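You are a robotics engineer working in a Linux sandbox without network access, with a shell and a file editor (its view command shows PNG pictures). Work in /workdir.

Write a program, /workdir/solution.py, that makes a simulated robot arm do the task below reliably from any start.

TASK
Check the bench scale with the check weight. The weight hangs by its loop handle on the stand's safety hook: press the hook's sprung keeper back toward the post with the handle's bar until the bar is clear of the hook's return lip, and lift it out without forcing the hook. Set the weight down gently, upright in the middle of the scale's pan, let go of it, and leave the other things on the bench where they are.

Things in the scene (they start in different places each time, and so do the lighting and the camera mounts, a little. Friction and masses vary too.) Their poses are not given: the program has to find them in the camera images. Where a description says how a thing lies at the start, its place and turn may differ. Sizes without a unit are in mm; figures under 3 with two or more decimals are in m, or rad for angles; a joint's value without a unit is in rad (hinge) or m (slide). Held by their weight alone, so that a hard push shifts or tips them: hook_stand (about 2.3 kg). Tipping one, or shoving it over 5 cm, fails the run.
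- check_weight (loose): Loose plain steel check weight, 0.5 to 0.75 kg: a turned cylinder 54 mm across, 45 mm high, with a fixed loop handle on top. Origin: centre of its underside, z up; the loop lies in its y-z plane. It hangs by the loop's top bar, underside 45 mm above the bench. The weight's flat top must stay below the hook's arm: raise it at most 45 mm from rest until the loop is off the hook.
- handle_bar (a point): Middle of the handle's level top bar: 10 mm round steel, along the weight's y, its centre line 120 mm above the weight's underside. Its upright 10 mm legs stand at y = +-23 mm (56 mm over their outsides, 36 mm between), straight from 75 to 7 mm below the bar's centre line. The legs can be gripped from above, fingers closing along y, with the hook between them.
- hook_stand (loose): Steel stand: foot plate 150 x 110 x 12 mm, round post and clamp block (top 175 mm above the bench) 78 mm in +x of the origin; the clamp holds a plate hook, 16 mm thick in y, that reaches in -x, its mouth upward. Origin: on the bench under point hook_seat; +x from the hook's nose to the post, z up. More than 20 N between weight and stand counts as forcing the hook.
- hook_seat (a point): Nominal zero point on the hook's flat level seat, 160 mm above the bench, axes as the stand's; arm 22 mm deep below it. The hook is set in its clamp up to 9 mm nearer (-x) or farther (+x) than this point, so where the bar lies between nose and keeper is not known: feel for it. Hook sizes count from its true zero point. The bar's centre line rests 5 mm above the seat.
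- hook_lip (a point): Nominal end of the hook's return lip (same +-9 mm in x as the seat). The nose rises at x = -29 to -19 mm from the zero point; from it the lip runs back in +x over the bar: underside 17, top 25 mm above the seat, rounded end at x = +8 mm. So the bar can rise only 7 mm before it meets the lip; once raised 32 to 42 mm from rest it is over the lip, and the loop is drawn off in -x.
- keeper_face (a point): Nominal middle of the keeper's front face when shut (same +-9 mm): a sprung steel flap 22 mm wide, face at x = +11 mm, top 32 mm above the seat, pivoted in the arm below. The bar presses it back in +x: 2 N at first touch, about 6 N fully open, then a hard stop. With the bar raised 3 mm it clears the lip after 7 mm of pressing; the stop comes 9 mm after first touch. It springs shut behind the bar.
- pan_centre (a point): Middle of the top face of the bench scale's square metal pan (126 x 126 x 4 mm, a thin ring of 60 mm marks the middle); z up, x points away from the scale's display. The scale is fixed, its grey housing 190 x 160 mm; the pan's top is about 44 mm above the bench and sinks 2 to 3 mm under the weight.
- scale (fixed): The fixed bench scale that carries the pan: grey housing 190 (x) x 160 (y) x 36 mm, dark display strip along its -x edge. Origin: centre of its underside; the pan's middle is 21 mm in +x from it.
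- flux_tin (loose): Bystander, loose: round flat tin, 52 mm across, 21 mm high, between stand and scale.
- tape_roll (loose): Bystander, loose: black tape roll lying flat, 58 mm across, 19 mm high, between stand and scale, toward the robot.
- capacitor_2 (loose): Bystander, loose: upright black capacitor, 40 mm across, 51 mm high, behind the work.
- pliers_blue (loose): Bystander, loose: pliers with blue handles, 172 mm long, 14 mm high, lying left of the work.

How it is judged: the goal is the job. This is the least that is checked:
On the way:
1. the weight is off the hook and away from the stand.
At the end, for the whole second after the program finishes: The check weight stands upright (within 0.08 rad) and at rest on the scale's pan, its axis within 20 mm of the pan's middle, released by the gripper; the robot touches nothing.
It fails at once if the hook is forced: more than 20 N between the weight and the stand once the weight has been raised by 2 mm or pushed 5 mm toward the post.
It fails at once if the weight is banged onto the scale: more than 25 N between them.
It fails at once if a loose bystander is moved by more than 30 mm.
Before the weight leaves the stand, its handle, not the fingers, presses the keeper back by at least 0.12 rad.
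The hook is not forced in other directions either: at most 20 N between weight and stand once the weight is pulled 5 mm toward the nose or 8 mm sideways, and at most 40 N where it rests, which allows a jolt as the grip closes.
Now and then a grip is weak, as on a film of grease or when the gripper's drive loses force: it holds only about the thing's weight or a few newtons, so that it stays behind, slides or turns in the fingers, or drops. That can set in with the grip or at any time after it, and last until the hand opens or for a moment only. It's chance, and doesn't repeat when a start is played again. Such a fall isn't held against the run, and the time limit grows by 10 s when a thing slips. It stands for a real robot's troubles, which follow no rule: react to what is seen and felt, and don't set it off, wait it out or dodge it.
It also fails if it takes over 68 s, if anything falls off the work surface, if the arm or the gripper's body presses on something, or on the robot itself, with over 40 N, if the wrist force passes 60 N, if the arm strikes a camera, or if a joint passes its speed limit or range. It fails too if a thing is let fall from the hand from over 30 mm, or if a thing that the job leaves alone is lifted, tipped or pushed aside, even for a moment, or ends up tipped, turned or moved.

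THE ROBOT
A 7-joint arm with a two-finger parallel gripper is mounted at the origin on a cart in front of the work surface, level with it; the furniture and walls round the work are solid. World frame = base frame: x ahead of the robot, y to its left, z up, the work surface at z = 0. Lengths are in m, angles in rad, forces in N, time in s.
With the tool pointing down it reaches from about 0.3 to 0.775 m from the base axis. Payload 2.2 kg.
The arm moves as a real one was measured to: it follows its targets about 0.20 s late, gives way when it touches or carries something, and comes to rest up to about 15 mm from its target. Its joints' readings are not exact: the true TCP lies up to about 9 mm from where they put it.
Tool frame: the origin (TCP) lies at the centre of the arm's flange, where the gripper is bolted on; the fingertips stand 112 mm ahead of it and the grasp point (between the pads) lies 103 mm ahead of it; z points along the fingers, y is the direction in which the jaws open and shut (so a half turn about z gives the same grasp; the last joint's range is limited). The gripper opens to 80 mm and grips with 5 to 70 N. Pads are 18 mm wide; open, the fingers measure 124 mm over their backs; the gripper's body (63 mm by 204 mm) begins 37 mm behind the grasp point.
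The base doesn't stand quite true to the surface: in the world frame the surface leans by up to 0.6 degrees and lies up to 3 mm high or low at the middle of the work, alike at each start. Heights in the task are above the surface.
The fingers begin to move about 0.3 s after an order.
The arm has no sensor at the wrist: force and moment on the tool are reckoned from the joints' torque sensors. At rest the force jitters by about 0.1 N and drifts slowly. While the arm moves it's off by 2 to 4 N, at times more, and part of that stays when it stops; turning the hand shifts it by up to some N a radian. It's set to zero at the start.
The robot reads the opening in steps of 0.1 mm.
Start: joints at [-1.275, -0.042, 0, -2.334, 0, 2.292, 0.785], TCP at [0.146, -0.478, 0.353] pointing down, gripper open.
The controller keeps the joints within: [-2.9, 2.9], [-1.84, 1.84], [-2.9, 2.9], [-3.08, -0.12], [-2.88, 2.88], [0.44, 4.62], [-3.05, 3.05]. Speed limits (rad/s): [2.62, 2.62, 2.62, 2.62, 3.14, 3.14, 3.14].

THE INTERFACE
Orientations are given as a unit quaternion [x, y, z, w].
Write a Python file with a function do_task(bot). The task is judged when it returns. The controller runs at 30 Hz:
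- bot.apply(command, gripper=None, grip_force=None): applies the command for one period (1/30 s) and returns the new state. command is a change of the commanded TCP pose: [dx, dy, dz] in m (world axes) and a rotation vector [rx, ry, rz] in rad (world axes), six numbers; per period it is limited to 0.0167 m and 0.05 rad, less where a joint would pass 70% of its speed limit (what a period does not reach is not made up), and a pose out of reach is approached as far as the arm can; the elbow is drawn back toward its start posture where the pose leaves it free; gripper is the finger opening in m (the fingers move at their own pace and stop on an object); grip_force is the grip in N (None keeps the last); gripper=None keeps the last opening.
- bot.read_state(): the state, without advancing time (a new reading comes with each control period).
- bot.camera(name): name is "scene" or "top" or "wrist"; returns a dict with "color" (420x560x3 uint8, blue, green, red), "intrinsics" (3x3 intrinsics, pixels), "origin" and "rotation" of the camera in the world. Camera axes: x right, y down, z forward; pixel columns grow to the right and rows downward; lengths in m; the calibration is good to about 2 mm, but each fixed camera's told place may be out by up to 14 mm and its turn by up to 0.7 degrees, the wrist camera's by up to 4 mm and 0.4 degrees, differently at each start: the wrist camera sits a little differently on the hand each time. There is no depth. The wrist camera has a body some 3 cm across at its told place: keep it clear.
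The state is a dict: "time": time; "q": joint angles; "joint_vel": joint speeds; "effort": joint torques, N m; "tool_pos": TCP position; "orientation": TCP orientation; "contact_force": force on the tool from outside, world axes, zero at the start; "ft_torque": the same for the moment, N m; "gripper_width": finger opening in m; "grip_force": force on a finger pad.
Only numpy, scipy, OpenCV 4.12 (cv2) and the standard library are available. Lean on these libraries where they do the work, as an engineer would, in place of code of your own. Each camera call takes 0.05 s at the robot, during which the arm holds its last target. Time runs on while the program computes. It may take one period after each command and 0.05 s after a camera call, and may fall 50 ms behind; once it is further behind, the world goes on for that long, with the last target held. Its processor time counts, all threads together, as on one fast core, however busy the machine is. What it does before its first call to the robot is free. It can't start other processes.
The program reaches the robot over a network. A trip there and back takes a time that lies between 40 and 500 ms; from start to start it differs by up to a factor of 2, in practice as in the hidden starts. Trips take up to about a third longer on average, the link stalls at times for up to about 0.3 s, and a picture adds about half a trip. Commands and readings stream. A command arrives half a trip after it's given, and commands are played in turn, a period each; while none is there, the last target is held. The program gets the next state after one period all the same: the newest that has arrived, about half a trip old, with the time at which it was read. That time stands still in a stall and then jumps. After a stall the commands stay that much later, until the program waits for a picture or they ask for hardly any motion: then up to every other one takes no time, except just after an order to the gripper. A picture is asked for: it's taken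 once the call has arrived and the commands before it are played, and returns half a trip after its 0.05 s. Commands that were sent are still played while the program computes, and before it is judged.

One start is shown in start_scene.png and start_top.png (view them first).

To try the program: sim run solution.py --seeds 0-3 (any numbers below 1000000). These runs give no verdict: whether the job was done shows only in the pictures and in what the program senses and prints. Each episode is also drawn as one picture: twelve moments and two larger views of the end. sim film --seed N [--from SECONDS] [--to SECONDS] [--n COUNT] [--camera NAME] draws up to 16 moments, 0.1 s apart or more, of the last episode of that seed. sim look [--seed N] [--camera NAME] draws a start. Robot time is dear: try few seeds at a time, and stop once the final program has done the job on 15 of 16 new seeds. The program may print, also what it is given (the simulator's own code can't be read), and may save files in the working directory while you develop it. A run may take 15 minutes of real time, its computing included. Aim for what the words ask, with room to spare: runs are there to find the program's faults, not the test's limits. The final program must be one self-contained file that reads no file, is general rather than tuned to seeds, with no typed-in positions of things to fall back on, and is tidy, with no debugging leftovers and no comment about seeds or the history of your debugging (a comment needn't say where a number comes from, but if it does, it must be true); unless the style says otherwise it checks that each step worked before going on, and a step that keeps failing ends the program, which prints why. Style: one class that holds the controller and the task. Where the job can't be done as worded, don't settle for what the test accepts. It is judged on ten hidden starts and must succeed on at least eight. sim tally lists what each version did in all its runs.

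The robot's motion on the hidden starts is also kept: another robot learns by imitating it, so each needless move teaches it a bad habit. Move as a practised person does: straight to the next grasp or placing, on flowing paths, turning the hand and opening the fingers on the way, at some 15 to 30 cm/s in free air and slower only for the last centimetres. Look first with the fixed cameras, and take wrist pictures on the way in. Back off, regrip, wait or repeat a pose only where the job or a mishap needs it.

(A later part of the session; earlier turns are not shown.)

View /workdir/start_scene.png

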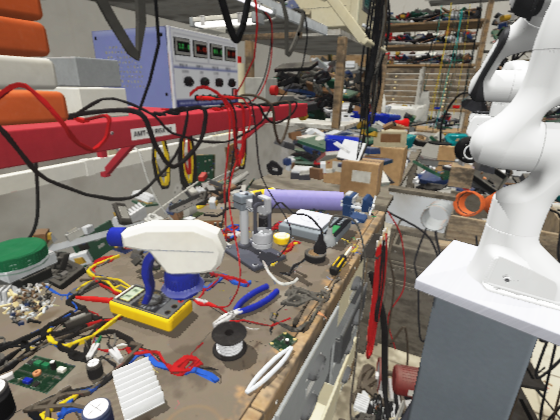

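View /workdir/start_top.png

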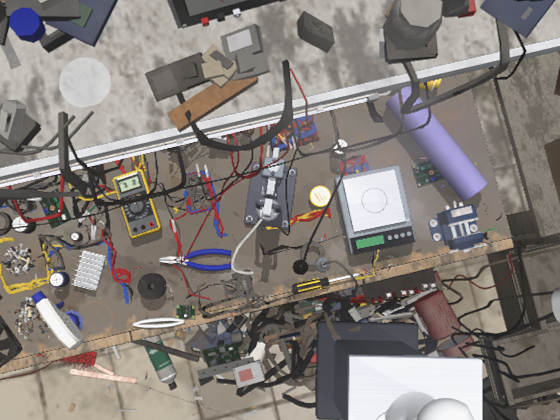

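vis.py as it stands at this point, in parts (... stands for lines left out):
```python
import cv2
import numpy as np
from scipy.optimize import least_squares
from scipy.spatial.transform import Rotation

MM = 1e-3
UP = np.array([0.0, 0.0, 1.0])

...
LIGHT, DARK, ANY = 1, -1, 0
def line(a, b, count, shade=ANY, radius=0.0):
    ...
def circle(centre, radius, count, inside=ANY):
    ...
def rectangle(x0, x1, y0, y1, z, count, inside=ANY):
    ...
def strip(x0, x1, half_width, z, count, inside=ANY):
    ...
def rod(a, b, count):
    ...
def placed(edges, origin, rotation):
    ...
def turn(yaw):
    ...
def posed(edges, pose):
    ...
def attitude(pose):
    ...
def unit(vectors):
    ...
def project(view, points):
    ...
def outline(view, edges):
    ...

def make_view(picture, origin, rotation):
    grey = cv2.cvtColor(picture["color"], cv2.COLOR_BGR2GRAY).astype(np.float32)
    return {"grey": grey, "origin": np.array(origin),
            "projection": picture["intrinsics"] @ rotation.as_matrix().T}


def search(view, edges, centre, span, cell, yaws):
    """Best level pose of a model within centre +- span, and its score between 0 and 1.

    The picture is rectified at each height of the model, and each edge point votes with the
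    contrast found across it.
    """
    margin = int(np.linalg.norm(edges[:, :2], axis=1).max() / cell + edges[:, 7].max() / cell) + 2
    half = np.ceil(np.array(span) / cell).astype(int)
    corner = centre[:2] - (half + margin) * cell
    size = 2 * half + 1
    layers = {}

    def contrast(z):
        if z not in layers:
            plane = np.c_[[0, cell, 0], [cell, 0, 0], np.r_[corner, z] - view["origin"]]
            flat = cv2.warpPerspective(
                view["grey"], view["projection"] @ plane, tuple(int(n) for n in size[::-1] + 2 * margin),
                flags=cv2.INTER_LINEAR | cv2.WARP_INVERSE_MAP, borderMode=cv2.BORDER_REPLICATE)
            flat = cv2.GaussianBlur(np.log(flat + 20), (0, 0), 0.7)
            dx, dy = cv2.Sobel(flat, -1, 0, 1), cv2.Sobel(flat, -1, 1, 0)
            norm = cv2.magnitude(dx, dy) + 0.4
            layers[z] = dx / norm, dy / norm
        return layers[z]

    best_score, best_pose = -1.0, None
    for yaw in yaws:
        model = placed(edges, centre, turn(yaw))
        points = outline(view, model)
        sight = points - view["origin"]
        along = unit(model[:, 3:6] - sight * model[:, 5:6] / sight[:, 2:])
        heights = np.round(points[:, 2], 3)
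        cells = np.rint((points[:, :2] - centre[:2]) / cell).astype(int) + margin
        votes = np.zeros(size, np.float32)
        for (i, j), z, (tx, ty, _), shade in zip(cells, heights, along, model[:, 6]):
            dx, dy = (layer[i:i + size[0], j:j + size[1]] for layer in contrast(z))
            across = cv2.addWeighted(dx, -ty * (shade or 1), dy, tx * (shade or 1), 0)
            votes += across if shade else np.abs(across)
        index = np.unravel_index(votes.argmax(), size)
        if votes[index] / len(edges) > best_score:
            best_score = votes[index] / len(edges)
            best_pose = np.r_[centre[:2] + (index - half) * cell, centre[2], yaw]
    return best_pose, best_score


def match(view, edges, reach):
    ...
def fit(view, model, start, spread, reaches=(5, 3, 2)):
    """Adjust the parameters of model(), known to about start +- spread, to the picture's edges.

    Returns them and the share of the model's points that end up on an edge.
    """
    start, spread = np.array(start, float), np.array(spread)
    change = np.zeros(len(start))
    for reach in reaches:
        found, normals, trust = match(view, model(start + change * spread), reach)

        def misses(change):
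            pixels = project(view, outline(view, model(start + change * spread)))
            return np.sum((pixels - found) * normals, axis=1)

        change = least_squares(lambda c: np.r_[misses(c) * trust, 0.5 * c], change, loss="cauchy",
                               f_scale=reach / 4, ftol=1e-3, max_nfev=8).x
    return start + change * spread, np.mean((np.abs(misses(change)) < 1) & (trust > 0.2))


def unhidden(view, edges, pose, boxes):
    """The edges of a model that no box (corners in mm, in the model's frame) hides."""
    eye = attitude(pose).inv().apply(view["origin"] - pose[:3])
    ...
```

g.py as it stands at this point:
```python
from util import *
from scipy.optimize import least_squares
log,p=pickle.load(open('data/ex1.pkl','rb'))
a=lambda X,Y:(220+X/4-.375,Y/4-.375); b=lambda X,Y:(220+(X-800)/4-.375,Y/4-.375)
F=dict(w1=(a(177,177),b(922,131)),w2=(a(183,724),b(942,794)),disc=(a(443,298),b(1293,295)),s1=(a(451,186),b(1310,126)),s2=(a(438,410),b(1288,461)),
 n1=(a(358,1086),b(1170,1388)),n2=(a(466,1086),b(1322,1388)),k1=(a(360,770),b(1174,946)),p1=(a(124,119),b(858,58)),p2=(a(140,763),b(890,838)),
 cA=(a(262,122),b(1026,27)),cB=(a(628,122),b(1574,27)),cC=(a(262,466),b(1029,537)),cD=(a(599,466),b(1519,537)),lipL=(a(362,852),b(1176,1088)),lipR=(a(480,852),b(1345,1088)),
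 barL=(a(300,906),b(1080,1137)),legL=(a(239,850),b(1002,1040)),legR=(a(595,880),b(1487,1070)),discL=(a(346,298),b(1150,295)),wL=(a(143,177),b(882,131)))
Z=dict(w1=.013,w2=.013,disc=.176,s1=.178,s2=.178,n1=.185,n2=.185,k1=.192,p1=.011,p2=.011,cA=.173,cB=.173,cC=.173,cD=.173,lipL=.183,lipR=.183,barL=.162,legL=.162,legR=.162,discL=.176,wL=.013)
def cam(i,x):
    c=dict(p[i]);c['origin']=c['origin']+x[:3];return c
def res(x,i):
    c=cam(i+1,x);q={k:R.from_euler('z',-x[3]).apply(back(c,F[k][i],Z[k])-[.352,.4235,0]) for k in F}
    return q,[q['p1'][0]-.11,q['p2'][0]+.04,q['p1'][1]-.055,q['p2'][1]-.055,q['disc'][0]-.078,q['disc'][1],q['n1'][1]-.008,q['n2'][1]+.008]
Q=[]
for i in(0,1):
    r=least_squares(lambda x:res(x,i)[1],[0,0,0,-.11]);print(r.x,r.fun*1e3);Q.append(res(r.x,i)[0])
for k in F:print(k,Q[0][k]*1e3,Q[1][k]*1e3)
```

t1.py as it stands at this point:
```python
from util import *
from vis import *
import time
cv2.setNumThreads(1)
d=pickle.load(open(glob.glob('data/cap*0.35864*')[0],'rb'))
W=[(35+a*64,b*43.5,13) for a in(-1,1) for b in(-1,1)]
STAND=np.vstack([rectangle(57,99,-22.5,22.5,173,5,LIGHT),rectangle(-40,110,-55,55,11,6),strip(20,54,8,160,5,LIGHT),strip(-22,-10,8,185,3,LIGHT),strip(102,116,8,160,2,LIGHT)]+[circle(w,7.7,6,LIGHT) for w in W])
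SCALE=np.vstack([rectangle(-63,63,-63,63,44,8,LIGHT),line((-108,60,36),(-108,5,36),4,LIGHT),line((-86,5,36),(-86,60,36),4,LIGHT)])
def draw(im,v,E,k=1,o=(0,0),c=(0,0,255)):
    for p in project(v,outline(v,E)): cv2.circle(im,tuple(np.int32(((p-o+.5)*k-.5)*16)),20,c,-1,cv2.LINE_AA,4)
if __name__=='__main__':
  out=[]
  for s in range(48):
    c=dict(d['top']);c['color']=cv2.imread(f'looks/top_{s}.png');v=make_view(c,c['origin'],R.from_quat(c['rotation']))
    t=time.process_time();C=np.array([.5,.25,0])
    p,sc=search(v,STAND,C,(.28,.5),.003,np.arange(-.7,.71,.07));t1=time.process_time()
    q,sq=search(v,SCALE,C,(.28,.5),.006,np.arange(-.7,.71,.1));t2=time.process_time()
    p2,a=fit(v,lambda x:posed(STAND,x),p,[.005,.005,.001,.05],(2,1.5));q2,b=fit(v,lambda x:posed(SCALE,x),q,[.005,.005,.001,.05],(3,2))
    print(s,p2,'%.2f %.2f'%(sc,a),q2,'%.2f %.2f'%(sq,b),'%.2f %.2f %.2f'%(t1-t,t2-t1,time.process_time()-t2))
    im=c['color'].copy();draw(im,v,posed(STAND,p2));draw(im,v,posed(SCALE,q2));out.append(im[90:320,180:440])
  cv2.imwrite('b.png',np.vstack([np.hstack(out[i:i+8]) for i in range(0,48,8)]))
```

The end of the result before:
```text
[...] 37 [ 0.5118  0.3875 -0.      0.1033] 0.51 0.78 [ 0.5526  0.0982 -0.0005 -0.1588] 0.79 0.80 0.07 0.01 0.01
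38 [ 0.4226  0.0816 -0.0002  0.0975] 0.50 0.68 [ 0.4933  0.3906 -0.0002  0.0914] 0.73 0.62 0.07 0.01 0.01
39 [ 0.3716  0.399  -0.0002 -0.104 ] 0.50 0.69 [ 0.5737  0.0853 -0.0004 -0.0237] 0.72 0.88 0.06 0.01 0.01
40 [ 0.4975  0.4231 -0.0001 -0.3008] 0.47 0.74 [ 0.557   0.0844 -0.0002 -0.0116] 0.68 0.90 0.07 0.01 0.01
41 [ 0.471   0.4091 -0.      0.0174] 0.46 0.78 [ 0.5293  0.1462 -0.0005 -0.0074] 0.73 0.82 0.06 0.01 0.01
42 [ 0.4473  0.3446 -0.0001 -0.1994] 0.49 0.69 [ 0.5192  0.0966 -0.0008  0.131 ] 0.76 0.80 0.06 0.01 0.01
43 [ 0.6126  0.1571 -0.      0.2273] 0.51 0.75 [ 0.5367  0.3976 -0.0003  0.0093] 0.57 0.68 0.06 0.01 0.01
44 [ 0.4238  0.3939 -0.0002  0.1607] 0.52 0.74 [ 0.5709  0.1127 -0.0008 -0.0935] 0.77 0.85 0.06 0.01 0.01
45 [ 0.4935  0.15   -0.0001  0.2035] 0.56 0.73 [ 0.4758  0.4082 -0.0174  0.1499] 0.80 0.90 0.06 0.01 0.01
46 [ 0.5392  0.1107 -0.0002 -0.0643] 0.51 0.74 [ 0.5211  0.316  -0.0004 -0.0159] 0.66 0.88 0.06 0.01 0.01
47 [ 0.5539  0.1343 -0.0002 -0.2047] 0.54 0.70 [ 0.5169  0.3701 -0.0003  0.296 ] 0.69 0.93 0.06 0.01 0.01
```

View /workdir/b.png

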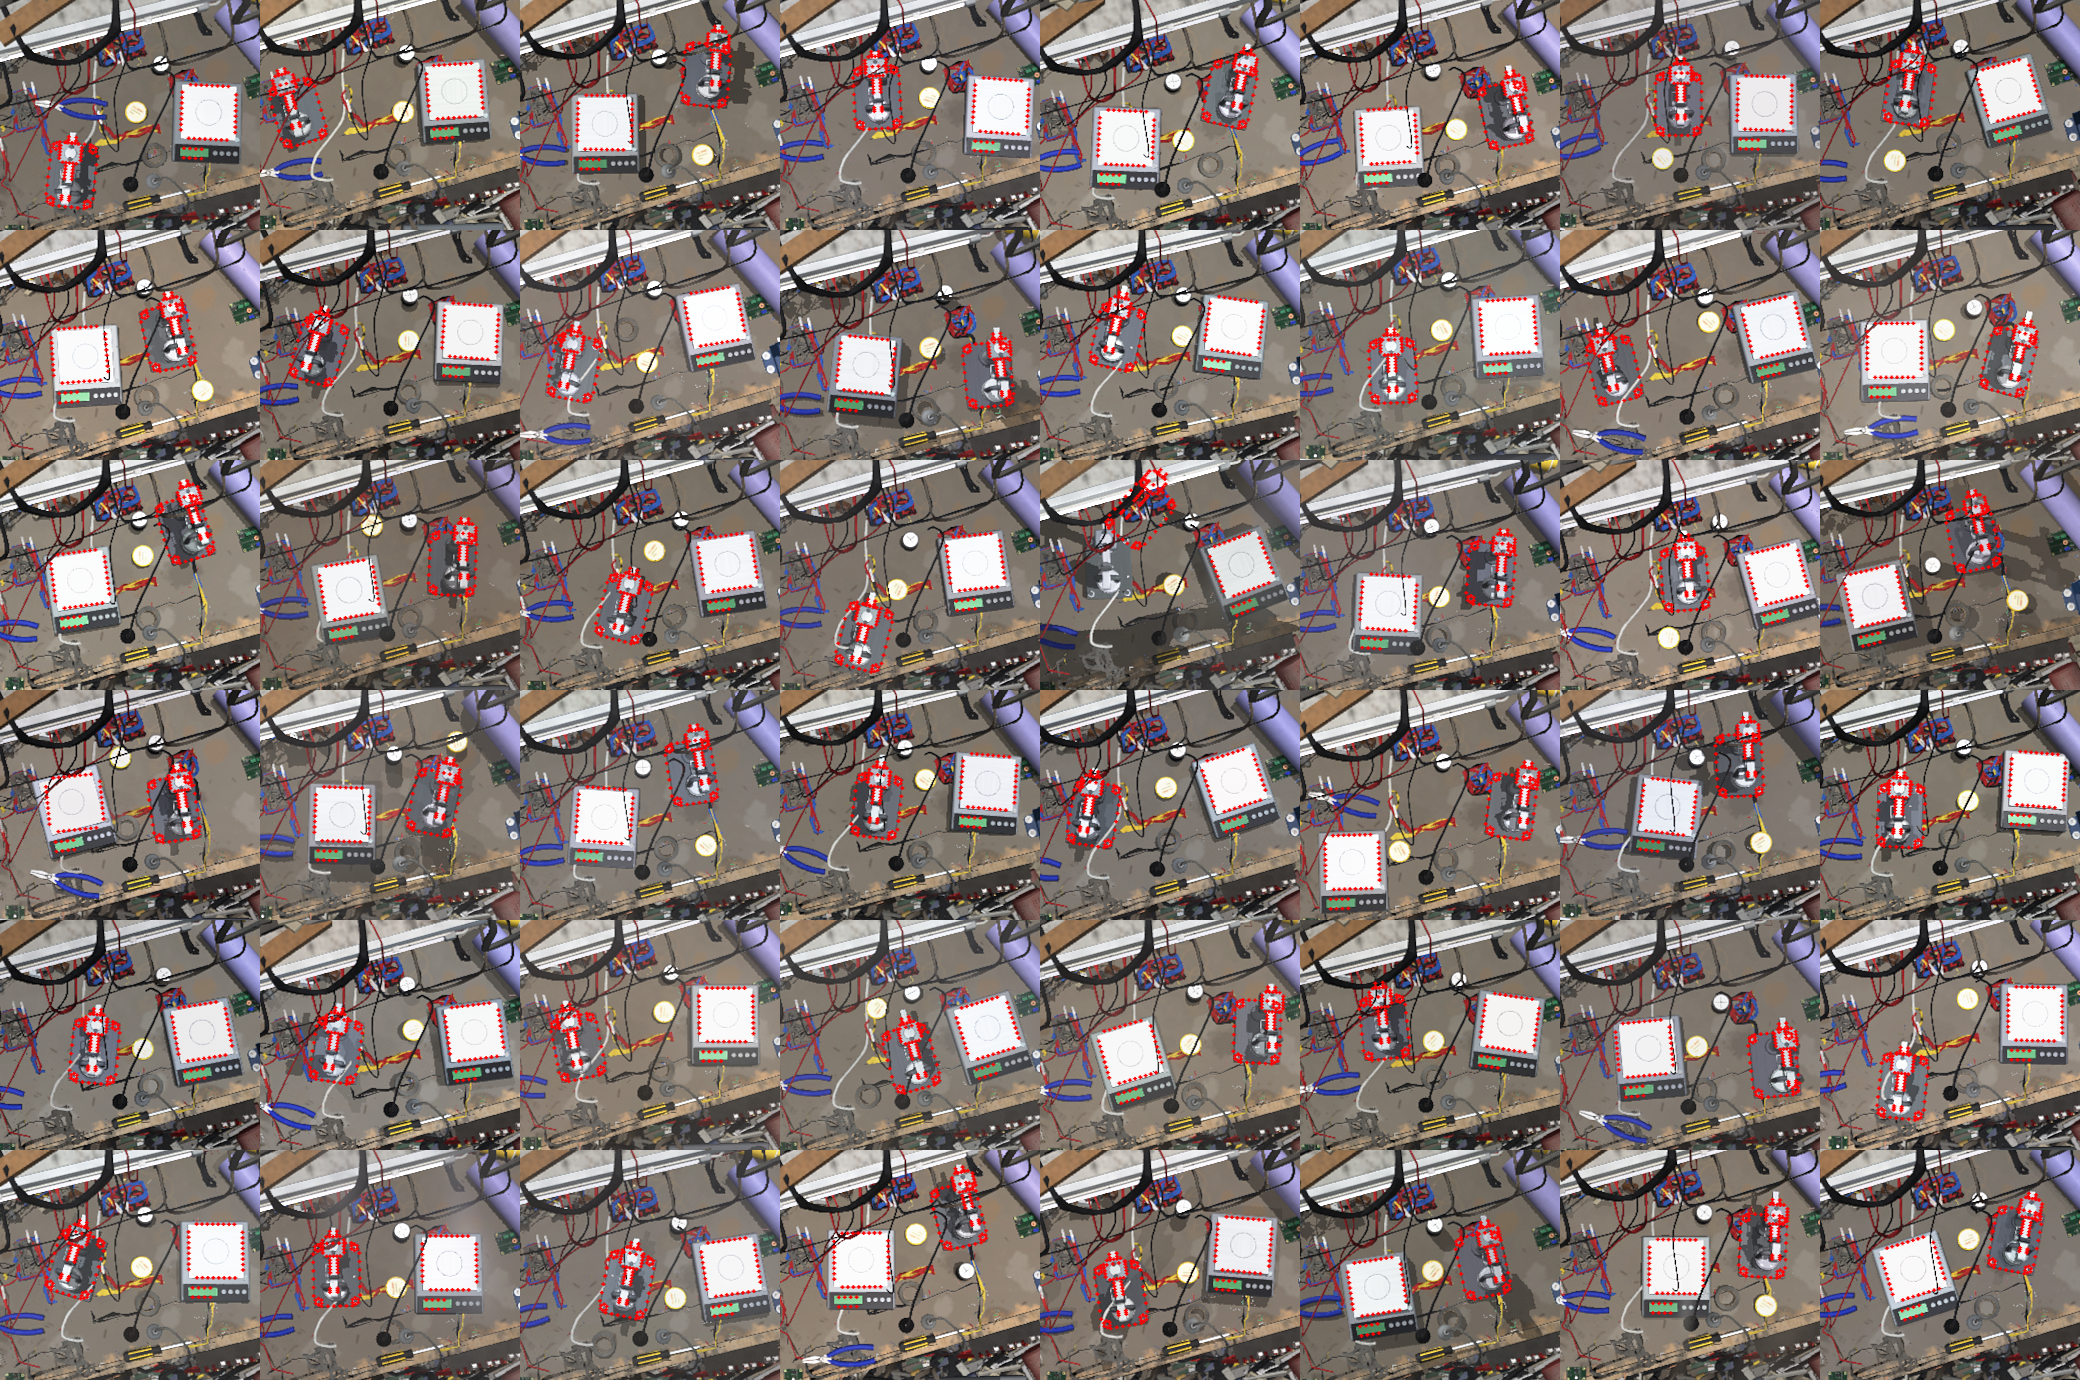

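```bash
cd /workdir; python3 - <<'E'
import re
s=open('vis.py').read()
s=s.replace("""            votes += across if shade else np.abs(across)
""","""            if shade == ANY:
                across = np.abs(across) - np.abs(cv2.addWeighted(dx, tx, dy, ty, 0))
            votes += across
""")
s=s.replace("""        change = least_squares(lambda c: np.r_[misses(c) * trust, 0.5 * c], change, loss="cauchy",
                               f_scale=reach / 4, ftol=1e-3, max_nfev=8).x
""","""        def residuals(change):
            miss = misses(change)
            return np.r_[trust * miss / np.hypot(1, 3 * miss / reach), 0.5 * change]

        change = least_squares(residuals, change, ftol=1e-3, max_nfev=8).x
""")
open('vis.py','w').write(s)
E
cat > g3.py <<'E'
from t1 import *
log,p=pickle.load(open('data/ex1.pkl','rb'))
c=p[0];v=make_view(c,c['origin'],R.from_quat(c['rotation']))
PAN=rectangle(-63,63,-63,63,44,10,LIGHT)
q,s=search(v,PAN,np.array([.53,.1,0]),(.03,.03),.002,np.arange(-.2,.1,.03));q,a=fit(v,lambda x:posed(PAN,x),q,[.005,.005,.01,.05]);print(q,s,a)
for u,w,z in[(323,323,36),(408,307,36),(412,329,36),(328,346,36),(305,316,36),(500,279,36),(318,359,36),(508,319,36),(243,128,33),(474,62,33),(336,205,44),(423,205,44)]:
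    print(turn(-q[3]).apply(back(c,(u/1.2-.08,w/1.2-.08),q[2]+z*1e-3)-q[:3])*1e3)
# fingers
w=d['wrist'];s=d['s'];T=R.from_quat(s['orientation']);o=T.inv().apply(w['origin']-s['tool_pos']);r=(T.inv()*R.from_quat(w['rotation']))
def fingers(h,x0=8.8,zt=112,z2=97.1,a=10.5,b=9.45):
    E=[]
    for k in(-1,1):
        E+=[line((x0,k*(h+a),zt-1),(x0,k*(h+a),z2+1),10,k*LIGHT),line((x0-1,k*(h+b),z2),(x0-12,k*(h+b),z2),10,k*LIGHT),line((x0,k*(h+1),zt),(x0,k*(h+a-1),zt),5,-k*DARK*-1*-1)]
    return np.vstack(E)
F=fingers(40.2);out=[];X=[]
for s in range(48):
    c=dict(w);c['color']=cv2.imread(f'looks/wrist_{s}.png');v=make_view(c,o,r)
    x,a=fit(v,lambda x:placed(F,-x[:3],turn(0)),[0,0,0],[.003]*3,(20,10,4,2));X.append(x);print(s,x*1e3,a)
    im=c['color'].copy();draw(im,v,placed(F,-x[:3],turn(0)));out.append(im[300:,100:])
print(np.mean(X,0),np.std(X,0))
cv2.imwrite('a.png',np.vstack([np.hstack(out[i:i+4]) for i in range(0,48,4)]))
E
python3 g3.py
```

View /workdir/a.png

```text
[ 0.5256  0.0906  0.0015 -0.0413] 0.7937927 1.0
[-82.9372  62.8413  36.    ]
[-85.276  -3.927  36.   ]
[-104.8541   -3.1372   36.    ]
[-103.9084   64.4625   36.    ]
[-73.6344  74.745   36.    ]
[-78.9809 -74.694   36.    ]
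[-113.6778   75.4338   36.    ]
[-114.0295  -76.3347   36.    ]
[71.4046 76.3194 33.    ]
[ 73.0194 -78.749   33.    ]
[ 7.5301 28.4007 44.    ]
[ -7.1082 -29.0942  44.    ]
0 [ 0.5287  0.3059 -7.086 ] 0.24
1 [3.127  0.5275 1.528 ] 1.0
2 [ 5.1496 -2.7489  0.6605] 0.7
3 [ 1.2763 -2.4304  2.3839] 0.98
4 [ 1.0353 -2.2958 -2.5188] 1.0
5 [-0.7025 -3.2337 -1.1625] 0.94
6 [-1.5414 -0.5231 -3.4825] 0.22
7 [ 1.4707 -1.0182  1.7766] 1.0
8 [ 2.8779 -0.7278  1.8629] 0.7
9 [ 1.7895 -3.8055  1.99  ] 0.94
10 [ 4.272   0.2842 -1.0803] 1.0
11 [ 5.1434 -3.215  -0.089 ] 0.9
12 [ 0.2558 -1.9886  3.1878] 0.96
13 [-1.4731 -0.8169 -5.2564] 0.14
14 [ 3.4461 -3.2621  1.5655] 0.98
15 [0.635  1.4373 3.2282] 0.98
16 [ 3.6645 -1.4358  3.2834] 0.94
17 [-0.5012 -1.5104  3.3114] 0.7
18 [ 0.5056  0.5394 -3.912 ] 0.2
19 [ 3.2309 -0.1376  0.9258] 0.8
20 [ 1.2288 -2.5136  2.2423] 0.98
21 [ 0.3064 -2.1775  1.8724] 0.88
22 [ 3.3272 -2.6941 -0.3507] 0.98
23 [-0.8114  0.5891 -2.7815] 0.2
24 [-1.2364  0.8322 -0.9435] 0.92
25 [3.54   0.2322 1.1963] 1.0
26 [-0.1177 -1.5627  2.0509] 0.52
27 [-4.4878  1.6514  6.5151] 0.52
28 [ 0.3674 -0.3515 -0.8372] 0.98
29 [ 0.5996  0.2542 -4.6673] 0.22
30 [ 4.3717 -2.4674 -0.7892] 0.98
31 [ 4.9762 -2.168  -6.22  ] 0.64
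32 [ 1.5958 -1.8619  2.4823] 0.7
33 [-1.4505 -2.4948 -0.223 ] 0.74
34 [ 4.0779 -0.4155  1.66  ] 1.0
35 [ 4.343  -3.1257 -1.8683] 0.96
36 [ 1.722  -3.7916 -1.1756] 0.98
37 [ 3.2987 -1.0967 -1.5861] 0.9
38 [ 0.27    0.3869 -5.7841] 0.18
39 [ 0.0979 -4.0175  0.6192] 1.0
40 [ 2.5875  0.4545 -2.3242] 0.98
41 [-0.8456 -2.031   3.7135] 0.96
42 [ 2.2248 -0.4957  1.1433] 1.0
43 [-0.8258 -2.0991  1.3936] 0.76
44 [1.7467 0.4952 3.6018] 0.86
45 [ 3.9328 -1.8242 -0.0229] 0.9
46 [-0.7074 -2.0138  0.7056] 0.92
47 [ 0.4955 -1.4146 -1.857 ] 0.96
[ 0.0014 -0.0013 -0.    ] [0.0021 0.0015 0.0029]
```

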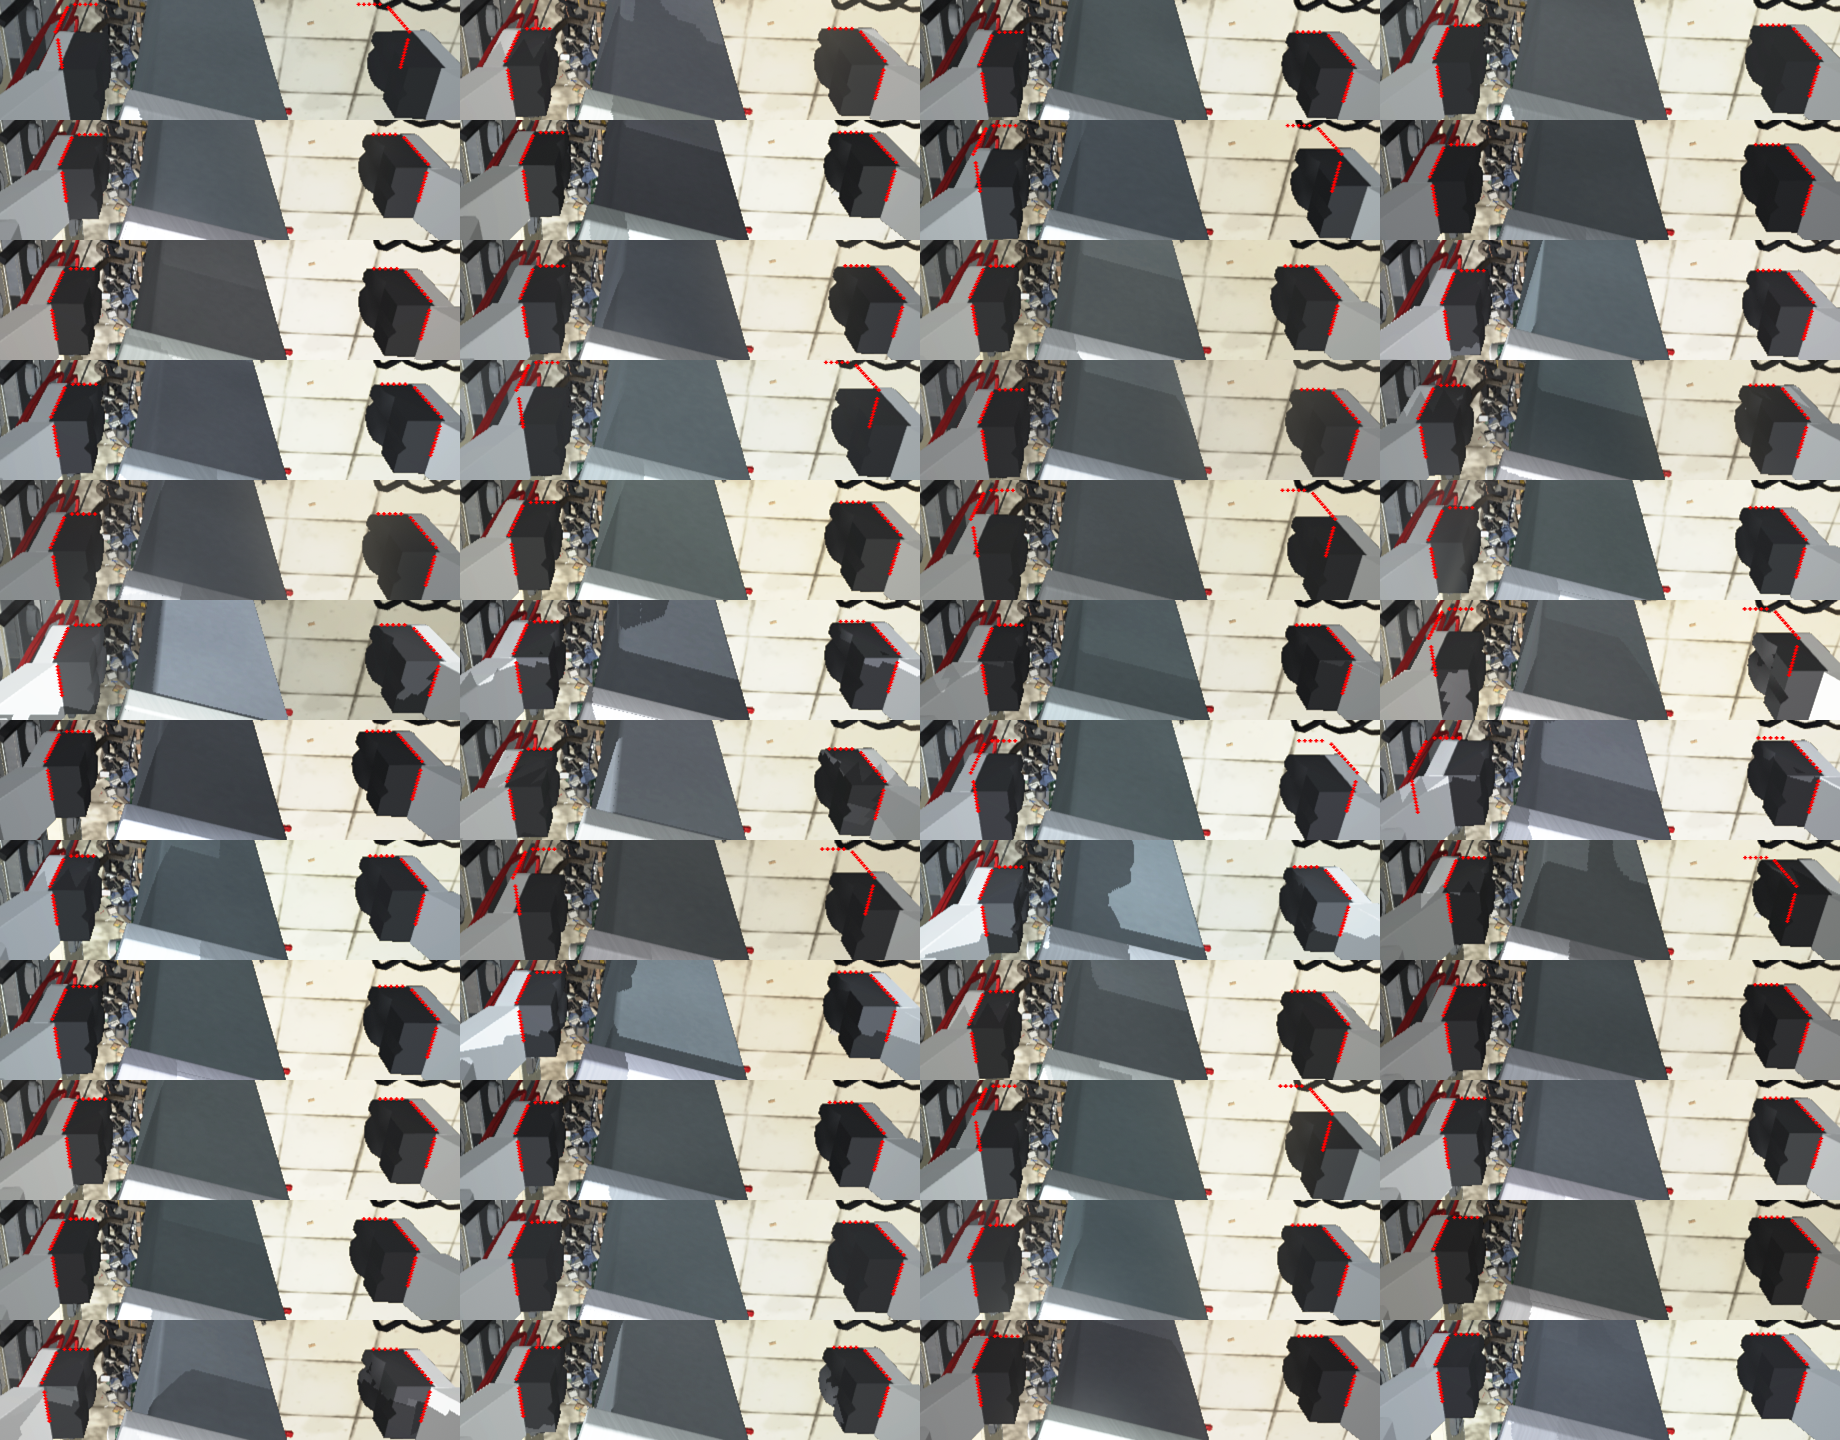

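```bash
cd /workdir; python3 - <<'E'
s=open('vis.py').read()
s=s.replace("import cv2\n","import itertools\n\nimport cv2\n",1)
s=s.replace("cell, yaws):","cell, yaws=(0.0,), rises=(0.0,)):")
s=s.replace("""    for yaw in yaws:
        model = placed(edges, centre, turn(yaw))""","""    for yaw, rise in itertools.product(yaws, rises):
        model = placed(edges, centre + rise * UP, turn(yaw))""")
s=s.replace("centre[2], yaw]","centre[2] + rise, yaw]")
open('vis.py','w').write(s)
E
cat > g3.py <<'E'
from t1 import *
w=d['wrist'];s=d['s'];T=R.from_quat(s['orientation'])*R.from_euler('x',np.pi);o=T.inv().apply(w['origin']-s['tool_pos'])+[0,0,.103];r=(T.inv()*R.from_quat(w['rotation']))
def fingers(h):
    return np.vstack([e for k in(-1,1) for e in(line((8.8,k*(h+10.5),-8),(8.8,k*(h+10.5),5),10,-k*LIGHT),line((8,k*(h+9.45),5.9),(-3,k*(h+9.45),5.9),10,-k*LIGHT),line((8.8,k*(h+1),-9),(8.8,k*(h+9.5),-9),4,k*DARK))])
F=fingers(40.2);out=[];X=[]
for s in range(48):
    c=dict(w);c['color']=cv2.imread(f'looks/wrist_{s}.png');v=make_view(c,o,r);t=time.process_time()
    x0,sc=search(v,F,np.zeros(3),(.008,.008),.0007,rises=np.arange(-6,7,2)*MM)
    x,a=fit(v,lambda x:posed(F,x),x0,[.003]*3+[.007],(4,2));X.append(x);print(s,x0*1e3,x*1e3,sc,a,time.process_time()-t)
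print(np.mean(X,0),np.std(X,0))
STAND=np.vstack([STAND,circle((-4,0,90),27,12,LIGHT)[[2,4,5,7,8,10]],circle((78,0,176),12.4,6,LIGHT),rod((-4,10,165),(-4,22,165),2),rod((-4,-10,165),(-4,-22,165),2)]+[circle(w,4.5,4,DARK) for w in W])
SCALE=np.vstack([rectangle(-63,63,-63,63,44,8,LIGHT),rectangle(-104,-84,-3,63,36,4,LIGHT),rectangle(-116,74,-80,80,34,4),line((-76,70,36),(-76,-70,36),6,LIGHT)])
out=[]
for s in range(48):
    c=dict(d['top']);c['color']=cv2.imread(f'looks/top_{s}.png');v=make_view(c,c['origin'],R.from_quat(c['rotation']))
    t=time.process_time();C=np.array([.5,.25,0])
    p,sc=search(v,STAND,C,(.28,.5),.0025,np.arange(-.6,.61,.06));t1=time.process_time()
    q,sq=search(v,SCALE,C,(.28,.5),.004,np.arange(-.6,.61,.06));t2=time.process_time()
    p2,a=fit(v,lambda x:posed(STAND,x),p,[.005,.005,.001,.05],(2,1.5));q2,b=fit(v,lambda x:posed(SCALE,x),q,[.005,.005,.001,.05],(2,1.5))
    v2=dict(v);v2['grey']=v['grey'].copy();cv2.circle(v2['grey'],tuple(np.int32(project(v,posed(STAND,p2)[:,:3]).mean(0))),40,100,-1);_,s2=search(v2,STAND,C,(.28,.5),.0025,np.arange(-.6,.61,.06))
    print(s,p2,'%.2f (%.2f) %.2f'%(sc,s2,a),q2,'%.2f %.2f'%(sq,b),'%.2f %.2f'%(t1-t,t2-t1))
E
python3 g3.py
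```

```text
0 [-4.2 -3.5  2.   0. ] [-3.7268 -3.6759  1.9748  1.8058] 0.8491401 0.9583333333333334 0.021733656999999962
1 [-3.5  0.7  2.   0. ] [-3.1671  0.541   1.5412  1.7043] 0.85848504 1.0 0.019698285000000038
2 [-5.6 -2.8  0.   0. ] [-4.7462 -2.7174  0.6669 -9.0277] 0.8506768 0.9791666666666666 0.019999196000000108
3 [-1.4 -2.1  2.   0. ] [-1.2678 -2.4391  2.3786 -0.7826] 0.8720251 0.9791666666666666 0.01844334500000011
4 [-1.4 -2.1 -2.   0. ] [-1.0872 -2.2789 -2.5053  2.2504] 0.8689106 1.0 0.01870811399999983
5 [ 0.  -3.5 -2.   0. ] [ 0.9293 -3.2203 -1.1508 -5.5205] 0.8547254 1.0 0.019207455000000095
6 [-1.4 -3.5  4.   0. ] [-1.3944 -3.5429  3.7098 -0.6216] 0.85847163 0.9791666666666666 0.018761245000000093
7 [-2.1 -0.7  2.   0. ] [-1.5197 -1.001   1.7884  2.03  ] 0.86609125 1.0 0.01850132400000004
8 [-2.8 -0.7  2.   0. ] [-2.5286 -0.7067  1.8697 -8.04  ] 0.8786705 1.0 0.017828933999999963
9 [-2.1 -3.5  2.   0. ] [-1.6802 -3.8561  1.9569 -5.4406] 0.8497086 1.0 0.018849015000000025
10 [-4.9  0.  -2.   0. ] [-4.2593  0.2913 -1.0945  1.1098] 0.8616185 1.0 0.01961162500000002
11 [-4.9 -2.8  0.   0. ] [-4.8445 -3.2214 -0.1073 -7.978 ] 0.8447308 0.9791666666666666 0.018104193999999962
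12 [ 0.  -2.1  4.   0. ] [-0.1506 -2.0338  3.1451 -4.4309] 0.83496577 0.9791666666666666 0.01935823499999989
13 [-2.1 -4.2  2.   0. ] [-1.69   -4.2012  2.7534 -7.7948] 0.84222597 0.9583333333333334 0.01870047499999994
14 [-3.5 -3.5  2.   0. ] [-3.4199 -3.2804  1.5594 -1.9761] 0.8299005 0.9583333333333334 0.018346593999999827
15 [-0.7  1.4  4.   0. ] [-0.6133  1.4182  3.2192 -1.7823] 0.81757283 1.0 0.01706795299999997
16 [-3.5 -1.4  4.   0. ] [-3.5022 -1.4735  3.2597 -6.503 ] 0.8242965 0.9791666666666666 0.018968625000000072
17 [ 0.7 -1.4  4.   0. ] [ 0.9125 -1.4745  3.3276 -8.7445] 0.84867746 0.9791666666666666 0.01900859399999999
18 [-4.2 -2.8  4.   0. ] [-3.7847 -2.8572  3.8099 -7.9308] 0.8702026 0.9791666666666666 0.017493073000000026
19 [-3.5  0.   0.   0. ] [-2.8987 -0.1379  0.9092 -8.2173] 0.8270354 1.0 0.01775972299999995
20 [-1.4 -2.8  2.   0. ] [-1.2208 -2.5103  2.2363  0.766 ] 0.8542948 0.9791666666666666 0.018865804999999902
21 [-0.7 -2.1  2.   0. ] [-0.2742 -2.2074  1.8793 -3.7351] 0.8698428 1.0 0.018045364000000008
22 [-3.5 -2.8  0.   0. ] [-3.3153 -2.6987 -0.3575 -0.3805] 0.8650663 0.9791666666666666 0.018229734000000164
23 [-2.8 -2.1  4.   0. ] [-2.1508 -2.5395  4.2525 -5.9245] 0.85883933 1.0 0.019069505000000042
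24 [ 0.   0.7 -2.   0. ] [ 1.1962  0.8483 -0.9307  1.92  ] 0.84365696 1.0 0.018782504999999894
25 [-4.2  0.   0.   0. ] [-3.5037  0.2325  1.1922  1.7236] 0.83686423 1.0 0.019763155000000143
26 [-4.9 -1.4  2.   0. ] [-4.678  -1.5115  2.0453 -6.2309] 0.8634176 0.9583333333333334 0.017242073000000024
27 [-1.4 -4.2  0.   0. ] [-1.5687 -4.5159 -0.5229 -5.1074] 0.86968756 0.9375 0.018067923999999902
28 [-0.7 -0.7 -2.   0. ] [-0.2384 -0.3609 -0.8265 -4.8062] 0.8349412 0.9791666666666666 0.01909564499999994
29 [-4.9 -2.8  2.   0. ] [-3.6301 -2.6184  2.8744  2.7607] 0.83794785 0.9791666666666666 0.018944824999999943
30 [-4.9 -2.8 -2.   0. ] [-4.3481 -2.4724 -0.8046 -0.5788] 0.79334474 0.9791666666666666 0.01908723400000012
31 [ 0.7 -4.9  2.   0. ] [  0.5408  -5.0333   1.2221 -12.1015] 0.8552518 0.9583333333333334 0.01940700499999992
32 [-1.4 -2.1  2.   0. ] [-1.232  -1.8498  2.4767 -8.3743] 0.8553457 0.9583333333333334 0.018033484000000044
33 [ 1.4 -2.1  0.   0. ] [ 1.7964 -2.4821 -0.227  -8.1562] 0.8588341 0.9583333333333334 0.018060734000000078
34 [-4.2  0.   2.   0. ] [-4.0062 -0.4475  1.6401 -3.9574] 0.86126137 1.0 0.01945181500000004
35 [-4.2 -2.8 -2.   0. ] [-4.3835 -3.1138 -1.863   1.7297] 0.85895354 1.0 0.019180774999999928
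36 [-2.1 -4.2 -2.   0. ] [-1.6911 -3.8067 -1.1882 -1.446 ] 0.848486 0.9791666666666666 0.018370374000000078
37 [-3.5 -1.4 -2.   0. ] [-3.1544 -1.1299 -1.6123 -5.6304] 0.8666776 1.0 0.01838530500000002
38 [-3.5 -2.8  2.   0. ] [-3.4857 -2.9986  2.1754 -6.3449] 0.8422022 0.9791666666666666 0.018892114000000015
39 [-0.7 -4.2  0.   0. ] [-0.0765 -4.0264  0.6173 -1.1426] 0.8728452 1.0 0.0189998549999999
40 [-2.8  0.7 -2.   0. ] [-2.5754  0.4604 -2.3396  1.2557] 0.86839586 0.9791666666666666 0.01876726399999984
41 [ 0.7 -2.1  4.   0. ] [ 0.9993 -2.0537  3.6909 -4.9545] 0.87442213 0.9791666666666666 0.01791516400000015
42 [-2.8 -0.7  0.   0. ] [-2.2119 -0.499   1.1433 -0.6509] 0.82968265 1.0 0.01881618499999993
43 [ 1.4 -2.1  2.   0. ] [ 1.1388 -2.0774  1.4049 -7.2232] 0.8598489 0.9791666666666666 0.01876283400000034
44 [-1.4  0.7  4.   0. ] [-1.4932  0.4905  3.584  -6.4525] 0.8521602 0.9791666666666666 0.018768005000000088
45 [-4.2 -2.1  0.   0. ] [-3.7917 -1.8689 -0.0685 -5.5166] 0.8641 0.9791666666666666 0.0183163740000003
46 [ 0.  -2.1  0.   0. ] [ 0.7023 -2.0101  0.6983  0.8137] 0.85949135 0.9791666666666666 0.019160814999999776
47 [-0.7 -1.4 -2.   0. ] [-0.2994 -1.4165 -1.8587 -5.2992] 0.8852561 1.0 0.017672093999999916
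[-0.0019 -0.002   0.0011 -0.0035] [0.0019 0.0015 0.0018 0.0039]
0 [ 0.352   0.4245 -0.0001 -0.1079] 0.45 (0.21) 0.73 [ 0.53    0.1013 -0.0001 -0.0427] 0.74 0.96 0.14 0.04
1 [ 0.5026  0.4926 -0.0001  0.2869] 0.32 (0.21) 0.65 [ 0.5801  0.1333 -0.      0.0647] 0.74 0.87 0.14 0.04
2 [ 0.5886  0.1515 -0.0001 -0.0996] 0.33 (0.21) 0.70 [ 0.506   0.3882 -0.0001  0.008 ] 0.67 0.73 0.15 0.04
3 [ 0.5352  0.3588 -0.0002  0.0593] 0.29 (0.21) 0.60 [ 0.5441  0.0722 -0.0001 -0.0601] 0.65 0.87 0.15 0.04
4 [ 0.5435  0.1472 -0.     -0.2291] 0.42 (0.24) 0.75 [ 0.4708  0.3864  0.0001 -0.0404] 0.65 0.90 0.15 0.04
5 [ 0.4944  0.0964 -0.0001  0.194 ] 0.41 (0.22) 0.66 [0.474  0.379  0.     0.0473] 0.61 0.74 0.15 0.04
6 [ 0.5199  0.3098 -0.0001 -0.0022] 0.38 (0.21) 0.70 [ 0.5511  0.1088 -0.0001 -0.0069] 0.69 0.73 0.15 0.04
7 [ 0.5436  0.3847 -0.0001 -0.1784] 0.32 (0.21) 0.58 [ 0.5815  0.1472 -0.      0.2724] 0.73 0.91 0.15 0.04
8 [ 0.5131  0.1846 -0.      0.2056] 0.42 (0.22) 0.72 [ 0.4994  0.386  -0.      0.0483] 0.59 0.81 0.14 0.04
9 [ 0.4817  0.4616 -0.0001 -0.272 ] 0.34 (0.20) 0.62 [ 0.5552  0.0951 -0.0001 -0.0562] 0.68 0.74 0.15 0.03
10 [ 0.4362  0.469  -0.0001 -0.1764] 0.33 (0.21) 0.64 [ 0.59    0.1317 -0.0001  0.1915] 0.72 0.77 0.14 0.04
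11 [ 0.4221  0.0955 -0.      0.0805] 0.38 (0.21) 0.70 [ 0.4784  0.387   0.0001 -0.1028] 0.70 0.89 0.14 0.03
12 [ 0.5164  0.414  -0.0001 -0.2278] 0.26 (0.23) 0.63 [ 0.5687  0.133  -0.0001 -0.1277] 0.67 0.80 0.14 0.04
13 [0.4308 0.3706 0.     0.0257] 0.36 (0.20) 0.67 [0.5667 0.1019 0.0002 0.0552] 0.67 0.90 0.14 0.04
14 [ 0.4348  0.4552 -0.0001  0.2366] 0.38 (0.22) 0.79 [ 0.5657  0.0891 -0.0001  0.2328] 0.74 0.97 0.14 0.03
15 [ 0.4546  0.153  -0.     -0.2667] 0.39 (0.21) 0.72 [ 0.5114  0.4134 -0.0002  0.0204] 0.59 0.86 0.14 0.04
16 [ 0.6018  0.1395 -0.      0.2852] 0.33 (0.22) 0.63 [ 0.5142  0.3989 -0.      0.1524] 0.68 0.69 0.14 0.04
17 [ 0.5198  0.1356  0.     -0.0643] 0.43 (0.21) 0.69 [0.4897 0.3793 0.0002 0.1681] 0.68 0.86 0.15 0.04
18 [ 0.4154  0.3533 -0.0001 -0.2546] 0.35 (0.21) 0.65 [ 0.5517  0.1025 -0.0001  0.1436] 0.71 0.79 0.14 0.04
19 [ 0.3482  0.4002 -0.0001 -0.2556] 0.42 (0.22) 0.67 [ 0.5536  0.1307 -0.0001  0.1307] 0.72 0.77 0.14 0.03
20 [ 0.5086  0.4252 -0.     -0.0627] 0.22 (0.19) 0.43 [ 0.5498  0.1172 -0.0002  0.3558] 0.70 0.83 0.14 0.04
21 [ 0.4948  0.1411 -0.     -0.099 ] 0.34 (0.21) 0.65 [ 0.4598  0.3796 -0.0001 -0.0425] 0.66 0.73 0.15 0.04
22 [ 0.4846  0.2923 -0.0001  0.0729] 0.36 (0.20) 0.72 [ 0.5266  0.081  -0.0002  0.2478] 0.68 0.74 0.15 0.04
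23 [ 0.5742  0.2188 -0.      0.181 ] 0.27 (0.20) 0.55 [ 0.4769  0.4588 -0.0003  0.2308] 0.74 0.86 0.15 0.04
24 [ 0.4818  0.1739 -0.      0.1302] 0.39 (0.22) 0.68 [ 0.5324  0.421  -0.0001  0.261 ] 0.61 0.91 0.14 0.04
25 [ 0.4992  0.1841 -0.     -0.231 ] 0.37 (0.20) 0.61 [ 0.5034  0.395  -0.0003 -0.0255] 0.68 0.93 0.15 0.03
26 [ 0.5668  0.1782 -0.0002  0.1272] 0.31 (0.21) 0.60 [ 0.4978  0.3907 -0.0002 -0.063 ] 0.61 0.86 0.14 0.04
27 [ 0.4912  0.3653 -0.0001 -0.1167] 0.37 (0.21) 0.60 [ 0.5765  0.0998  0.     -0.077 ] 0.71 0.63 0.15 0.04
28 [ 0.4732  0.4689 -0.     -0.1572] 0.41 (0.22) 0.71 [ 0.5816  0.1347 -0.0003  0.3139] 0.73 0.90 0.15 0.04
29 [ 0.4901  0.0942 -0.0001 -0.1403] 0.39 (0.23) 0.72 [ 0.3937  0.4641 -0.0002  0.0356] 0.68 0.93 0.14 0.03
30 [ 0.5898  0.1623 -0.0001  0.0371] 0.38 (0.21) 0.65 [ 0.5214  0.3348 -0.0002 -0.1221] 0.67 0.71 0.13 0.03
31 [ 0.4648  0.3998 -0.0001 -0.0064] 0.37 (0.22) 0.55 [ 0.5826  0.0789 -0.     -0.072 ] 0.65 0.80 0.14 0.03
32 [ 0.4548  0.3704 -0.0002 -0.1038] 0.40 (0.22) 0.74 [ 0.5317  0.1157 -0.0001  0.1808] 0.70 0.86 0.14 0.03
33 [ 0.4576  0.4152 -0.     -0.1282] 0.28 (0.22) 0.66 [ 0.5313  0.0883 -0.0002  0.1278] 0.73 0.96 0.13 0.03
34 [ 0.4635  0.4469 -0.      0.2003] 0.34 (0.20) 0.74 [ 0.5714  0.1062 -0.0003 -0.0053] 0.69 0.90 0.14 0.04
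35 [ 0.439   0.2716 -0.0001  0.2597] 0.37 (0.22) 0.73 [ 0.5408  0.1034 -0.0003  0.2966] 0.70 0.96 0.14 0.03
36 [ 0.5037  0.0769 -0.     -0.047 ] 0.40 (0.22) 0.58 [ 0.4824  0.3763 -0.0001  0.2866] 0.62 0.84 0.14 0.04
37 [ 0.512   0.3873 -0.0001  0.1008] 0.32 (0.23) 0.71 [ 0.5522  0.0972 -0.0002 -0.1413] 0.71 0.87 0.14 0.03
38 [ 0.4227  0.0813 -0.0002  0.098 ] 0.35 (0.21) 0.62 [ 0.4938  0.3814 -0.      0.0913] 0.65 0.89 0.14 0.04
39 [ 0.3722  0.401  -0.0001 -0.1312] 0.44 (0.22) 0.68 [ 0.5739  0.0855 -0.0001 -0.0264] 0.71 0.94 0.14 0.03
40 [ 0.4959  0.4238 -0.     -0.3017] 0.26 (0.20) 0.56 [ 0.5566  0.0843 -0.     -0.0019] 0.71 0.94 0.13 0.03
41 [ 0.4709  0.4091 -0.0001  0.0152] 0.34 (0.20) 0.71 [ 0.5288  0.1456 -0.0003  0.0092] 0.64 0.83 0.14 0.03
42 [ 0.4479  0.3446 -0.0001 -0.2201] 0.33 (0.21) 0.61 [ 0.5193  0.096  -0.0001  0.1528] 0.67 0.89 0.13 0.03
43 [ 0.6136  0.1573 -0.0001  0.2298] 0.32 (0.23) 0.67 [ 0.538   0.3972 -0.0001 -0.0067] 0.58 0.79 0.14 0.03
44 [ 0.424   0.3937 -0.0001  0.1696] 0.40 (0.23) 0.70 [ 0.5708  0.1126 -0.0003 -0.086 ] 0.74 0.96 0.15 0.04
45 [ 0.494   0.1501 -0.      0.2002] 0.38 (0.22) 0.68 [ 0.4745  0.4074 -0.0004  0.1581] 0.75 0.94 0.14 0.03
46 [ 0.5393  0.1108 -0.0001 -0.0661] 0.42 (0.21) 0.71 [ 0.5206  0.316  -0.0002 -0.005 ] 0.63 0.90 0.13 0.03
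47 [ 0.553   0.134  -0.     -0.1909] 0.41 (0.21) 0.66 [0.5162 0.3699 0.     0.3066] 0.67 0.87 0.14 0.03
```

```bash
cd /workdir; cat > g4.py <<'E'
from t1 import *
import sys
from multiprocessing import Pool
def model(pl,extra):
    return np.vstack([rectangle(57,99,-22.5,22.5,173,4,LIGHT),rectangle(-40,110,-55,55,11,8,pl),strip(20,54,8,160,5,LIGHT),strip(-22,-4,8,185,4,LIGHT),strip(102,116,8,160,2,LIGHT)]+[circle(w,7.7,6,LIGHT) for w in W]+([circle((-4,0,90),27,12,LIGHT)[[2,4,5,7,8,10]],rod((-4,10,165),(-4,22,165),2),rod((-4,-10,165),(-4,-22,165),2)] if extra else []))
def job(a):
    k,pl,extra,s=a;M=model(pl,extra)
    c=dict(d['top']);c['color']=im=cv2.imread(f'looks/top_{s}.png');v=make_view(c,c['origin'],R.from_quat(c['rotation']))
    f=im.astype(np.float32);v['grey']=np.clip((f[...,0]-k*f[...,2])/(1-k),0,255)
    C=np.array([.5,.25,0]);p,sc=search(v,M,C,(.28,.5),.0025,np.arange(-.6,.61,.06))
    cv2.circle(v['grey'],tuple(np.int32(project(v,posed(M,p)[:,:3]).mean(0))),40,100,-1);_,s2=search(v,M,C,(.28,.5),.0025,np.arange(-.6,.61,.06))
    return sc,s2,p
for k,pl,e in[(0,ANY,1),(.5,LIGHT,1),(.65,LIGHT,1),(.65,LIGHT,0),(.8,LIGHT,1)]:
    r=Pool(4).map(job,[(k,pl,e,s) for s in range(48)]);m=np.array([a/b for a,b,_ in r]);print(k,pl,e,np.sort(m)[:6],np.argsort(m)[:6],np.median(m),min(a for a,_,_ in r),max(b for _,b,_ in r),r[20][2])
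E
python3 g4.py
```

```text
0 0 1 [1.169  1.2298 1.2457 1.2673 1.2758 1.3064] [33 10 20 37  1 14] 1.558695 0.30817512 0.3135695 [ 0.5125  0.425   0.     -0.    ]
0.5 1 1 [1.3    1.3006 1.4451 1.4516 1.4522 1.4915] [37 33 20 24 12 16] 1.7168634 0.41468316 0.33777773 [ 0.51   0.425  0.    -0.   ]
0.65 1 1 [1.3563 1.3996 1.4712 1.4849 1.5105 1.5966] [33 37 20 24  7 10] 1.7970169 0.44473007 0.3472101 [ 0.51   0.425  0.    -0.   ]
0.65 1 0 [1.2439 1.3314 1.3695 1.4686 1.4786 1.5072] [33 20 37 24 10 40] 1.7298645 0.4316909 0.3806617 [ 0.51   0.425  0.    -0.   ]
0.8 1 1 [1.3317 1.4919 1.5857 1.5947 1.6055 1.6179] [33 20 24  7 40 26] 1.8491007 0.4480434 0.36874637 [0.51   0.4225 0.     0.06  ]
```

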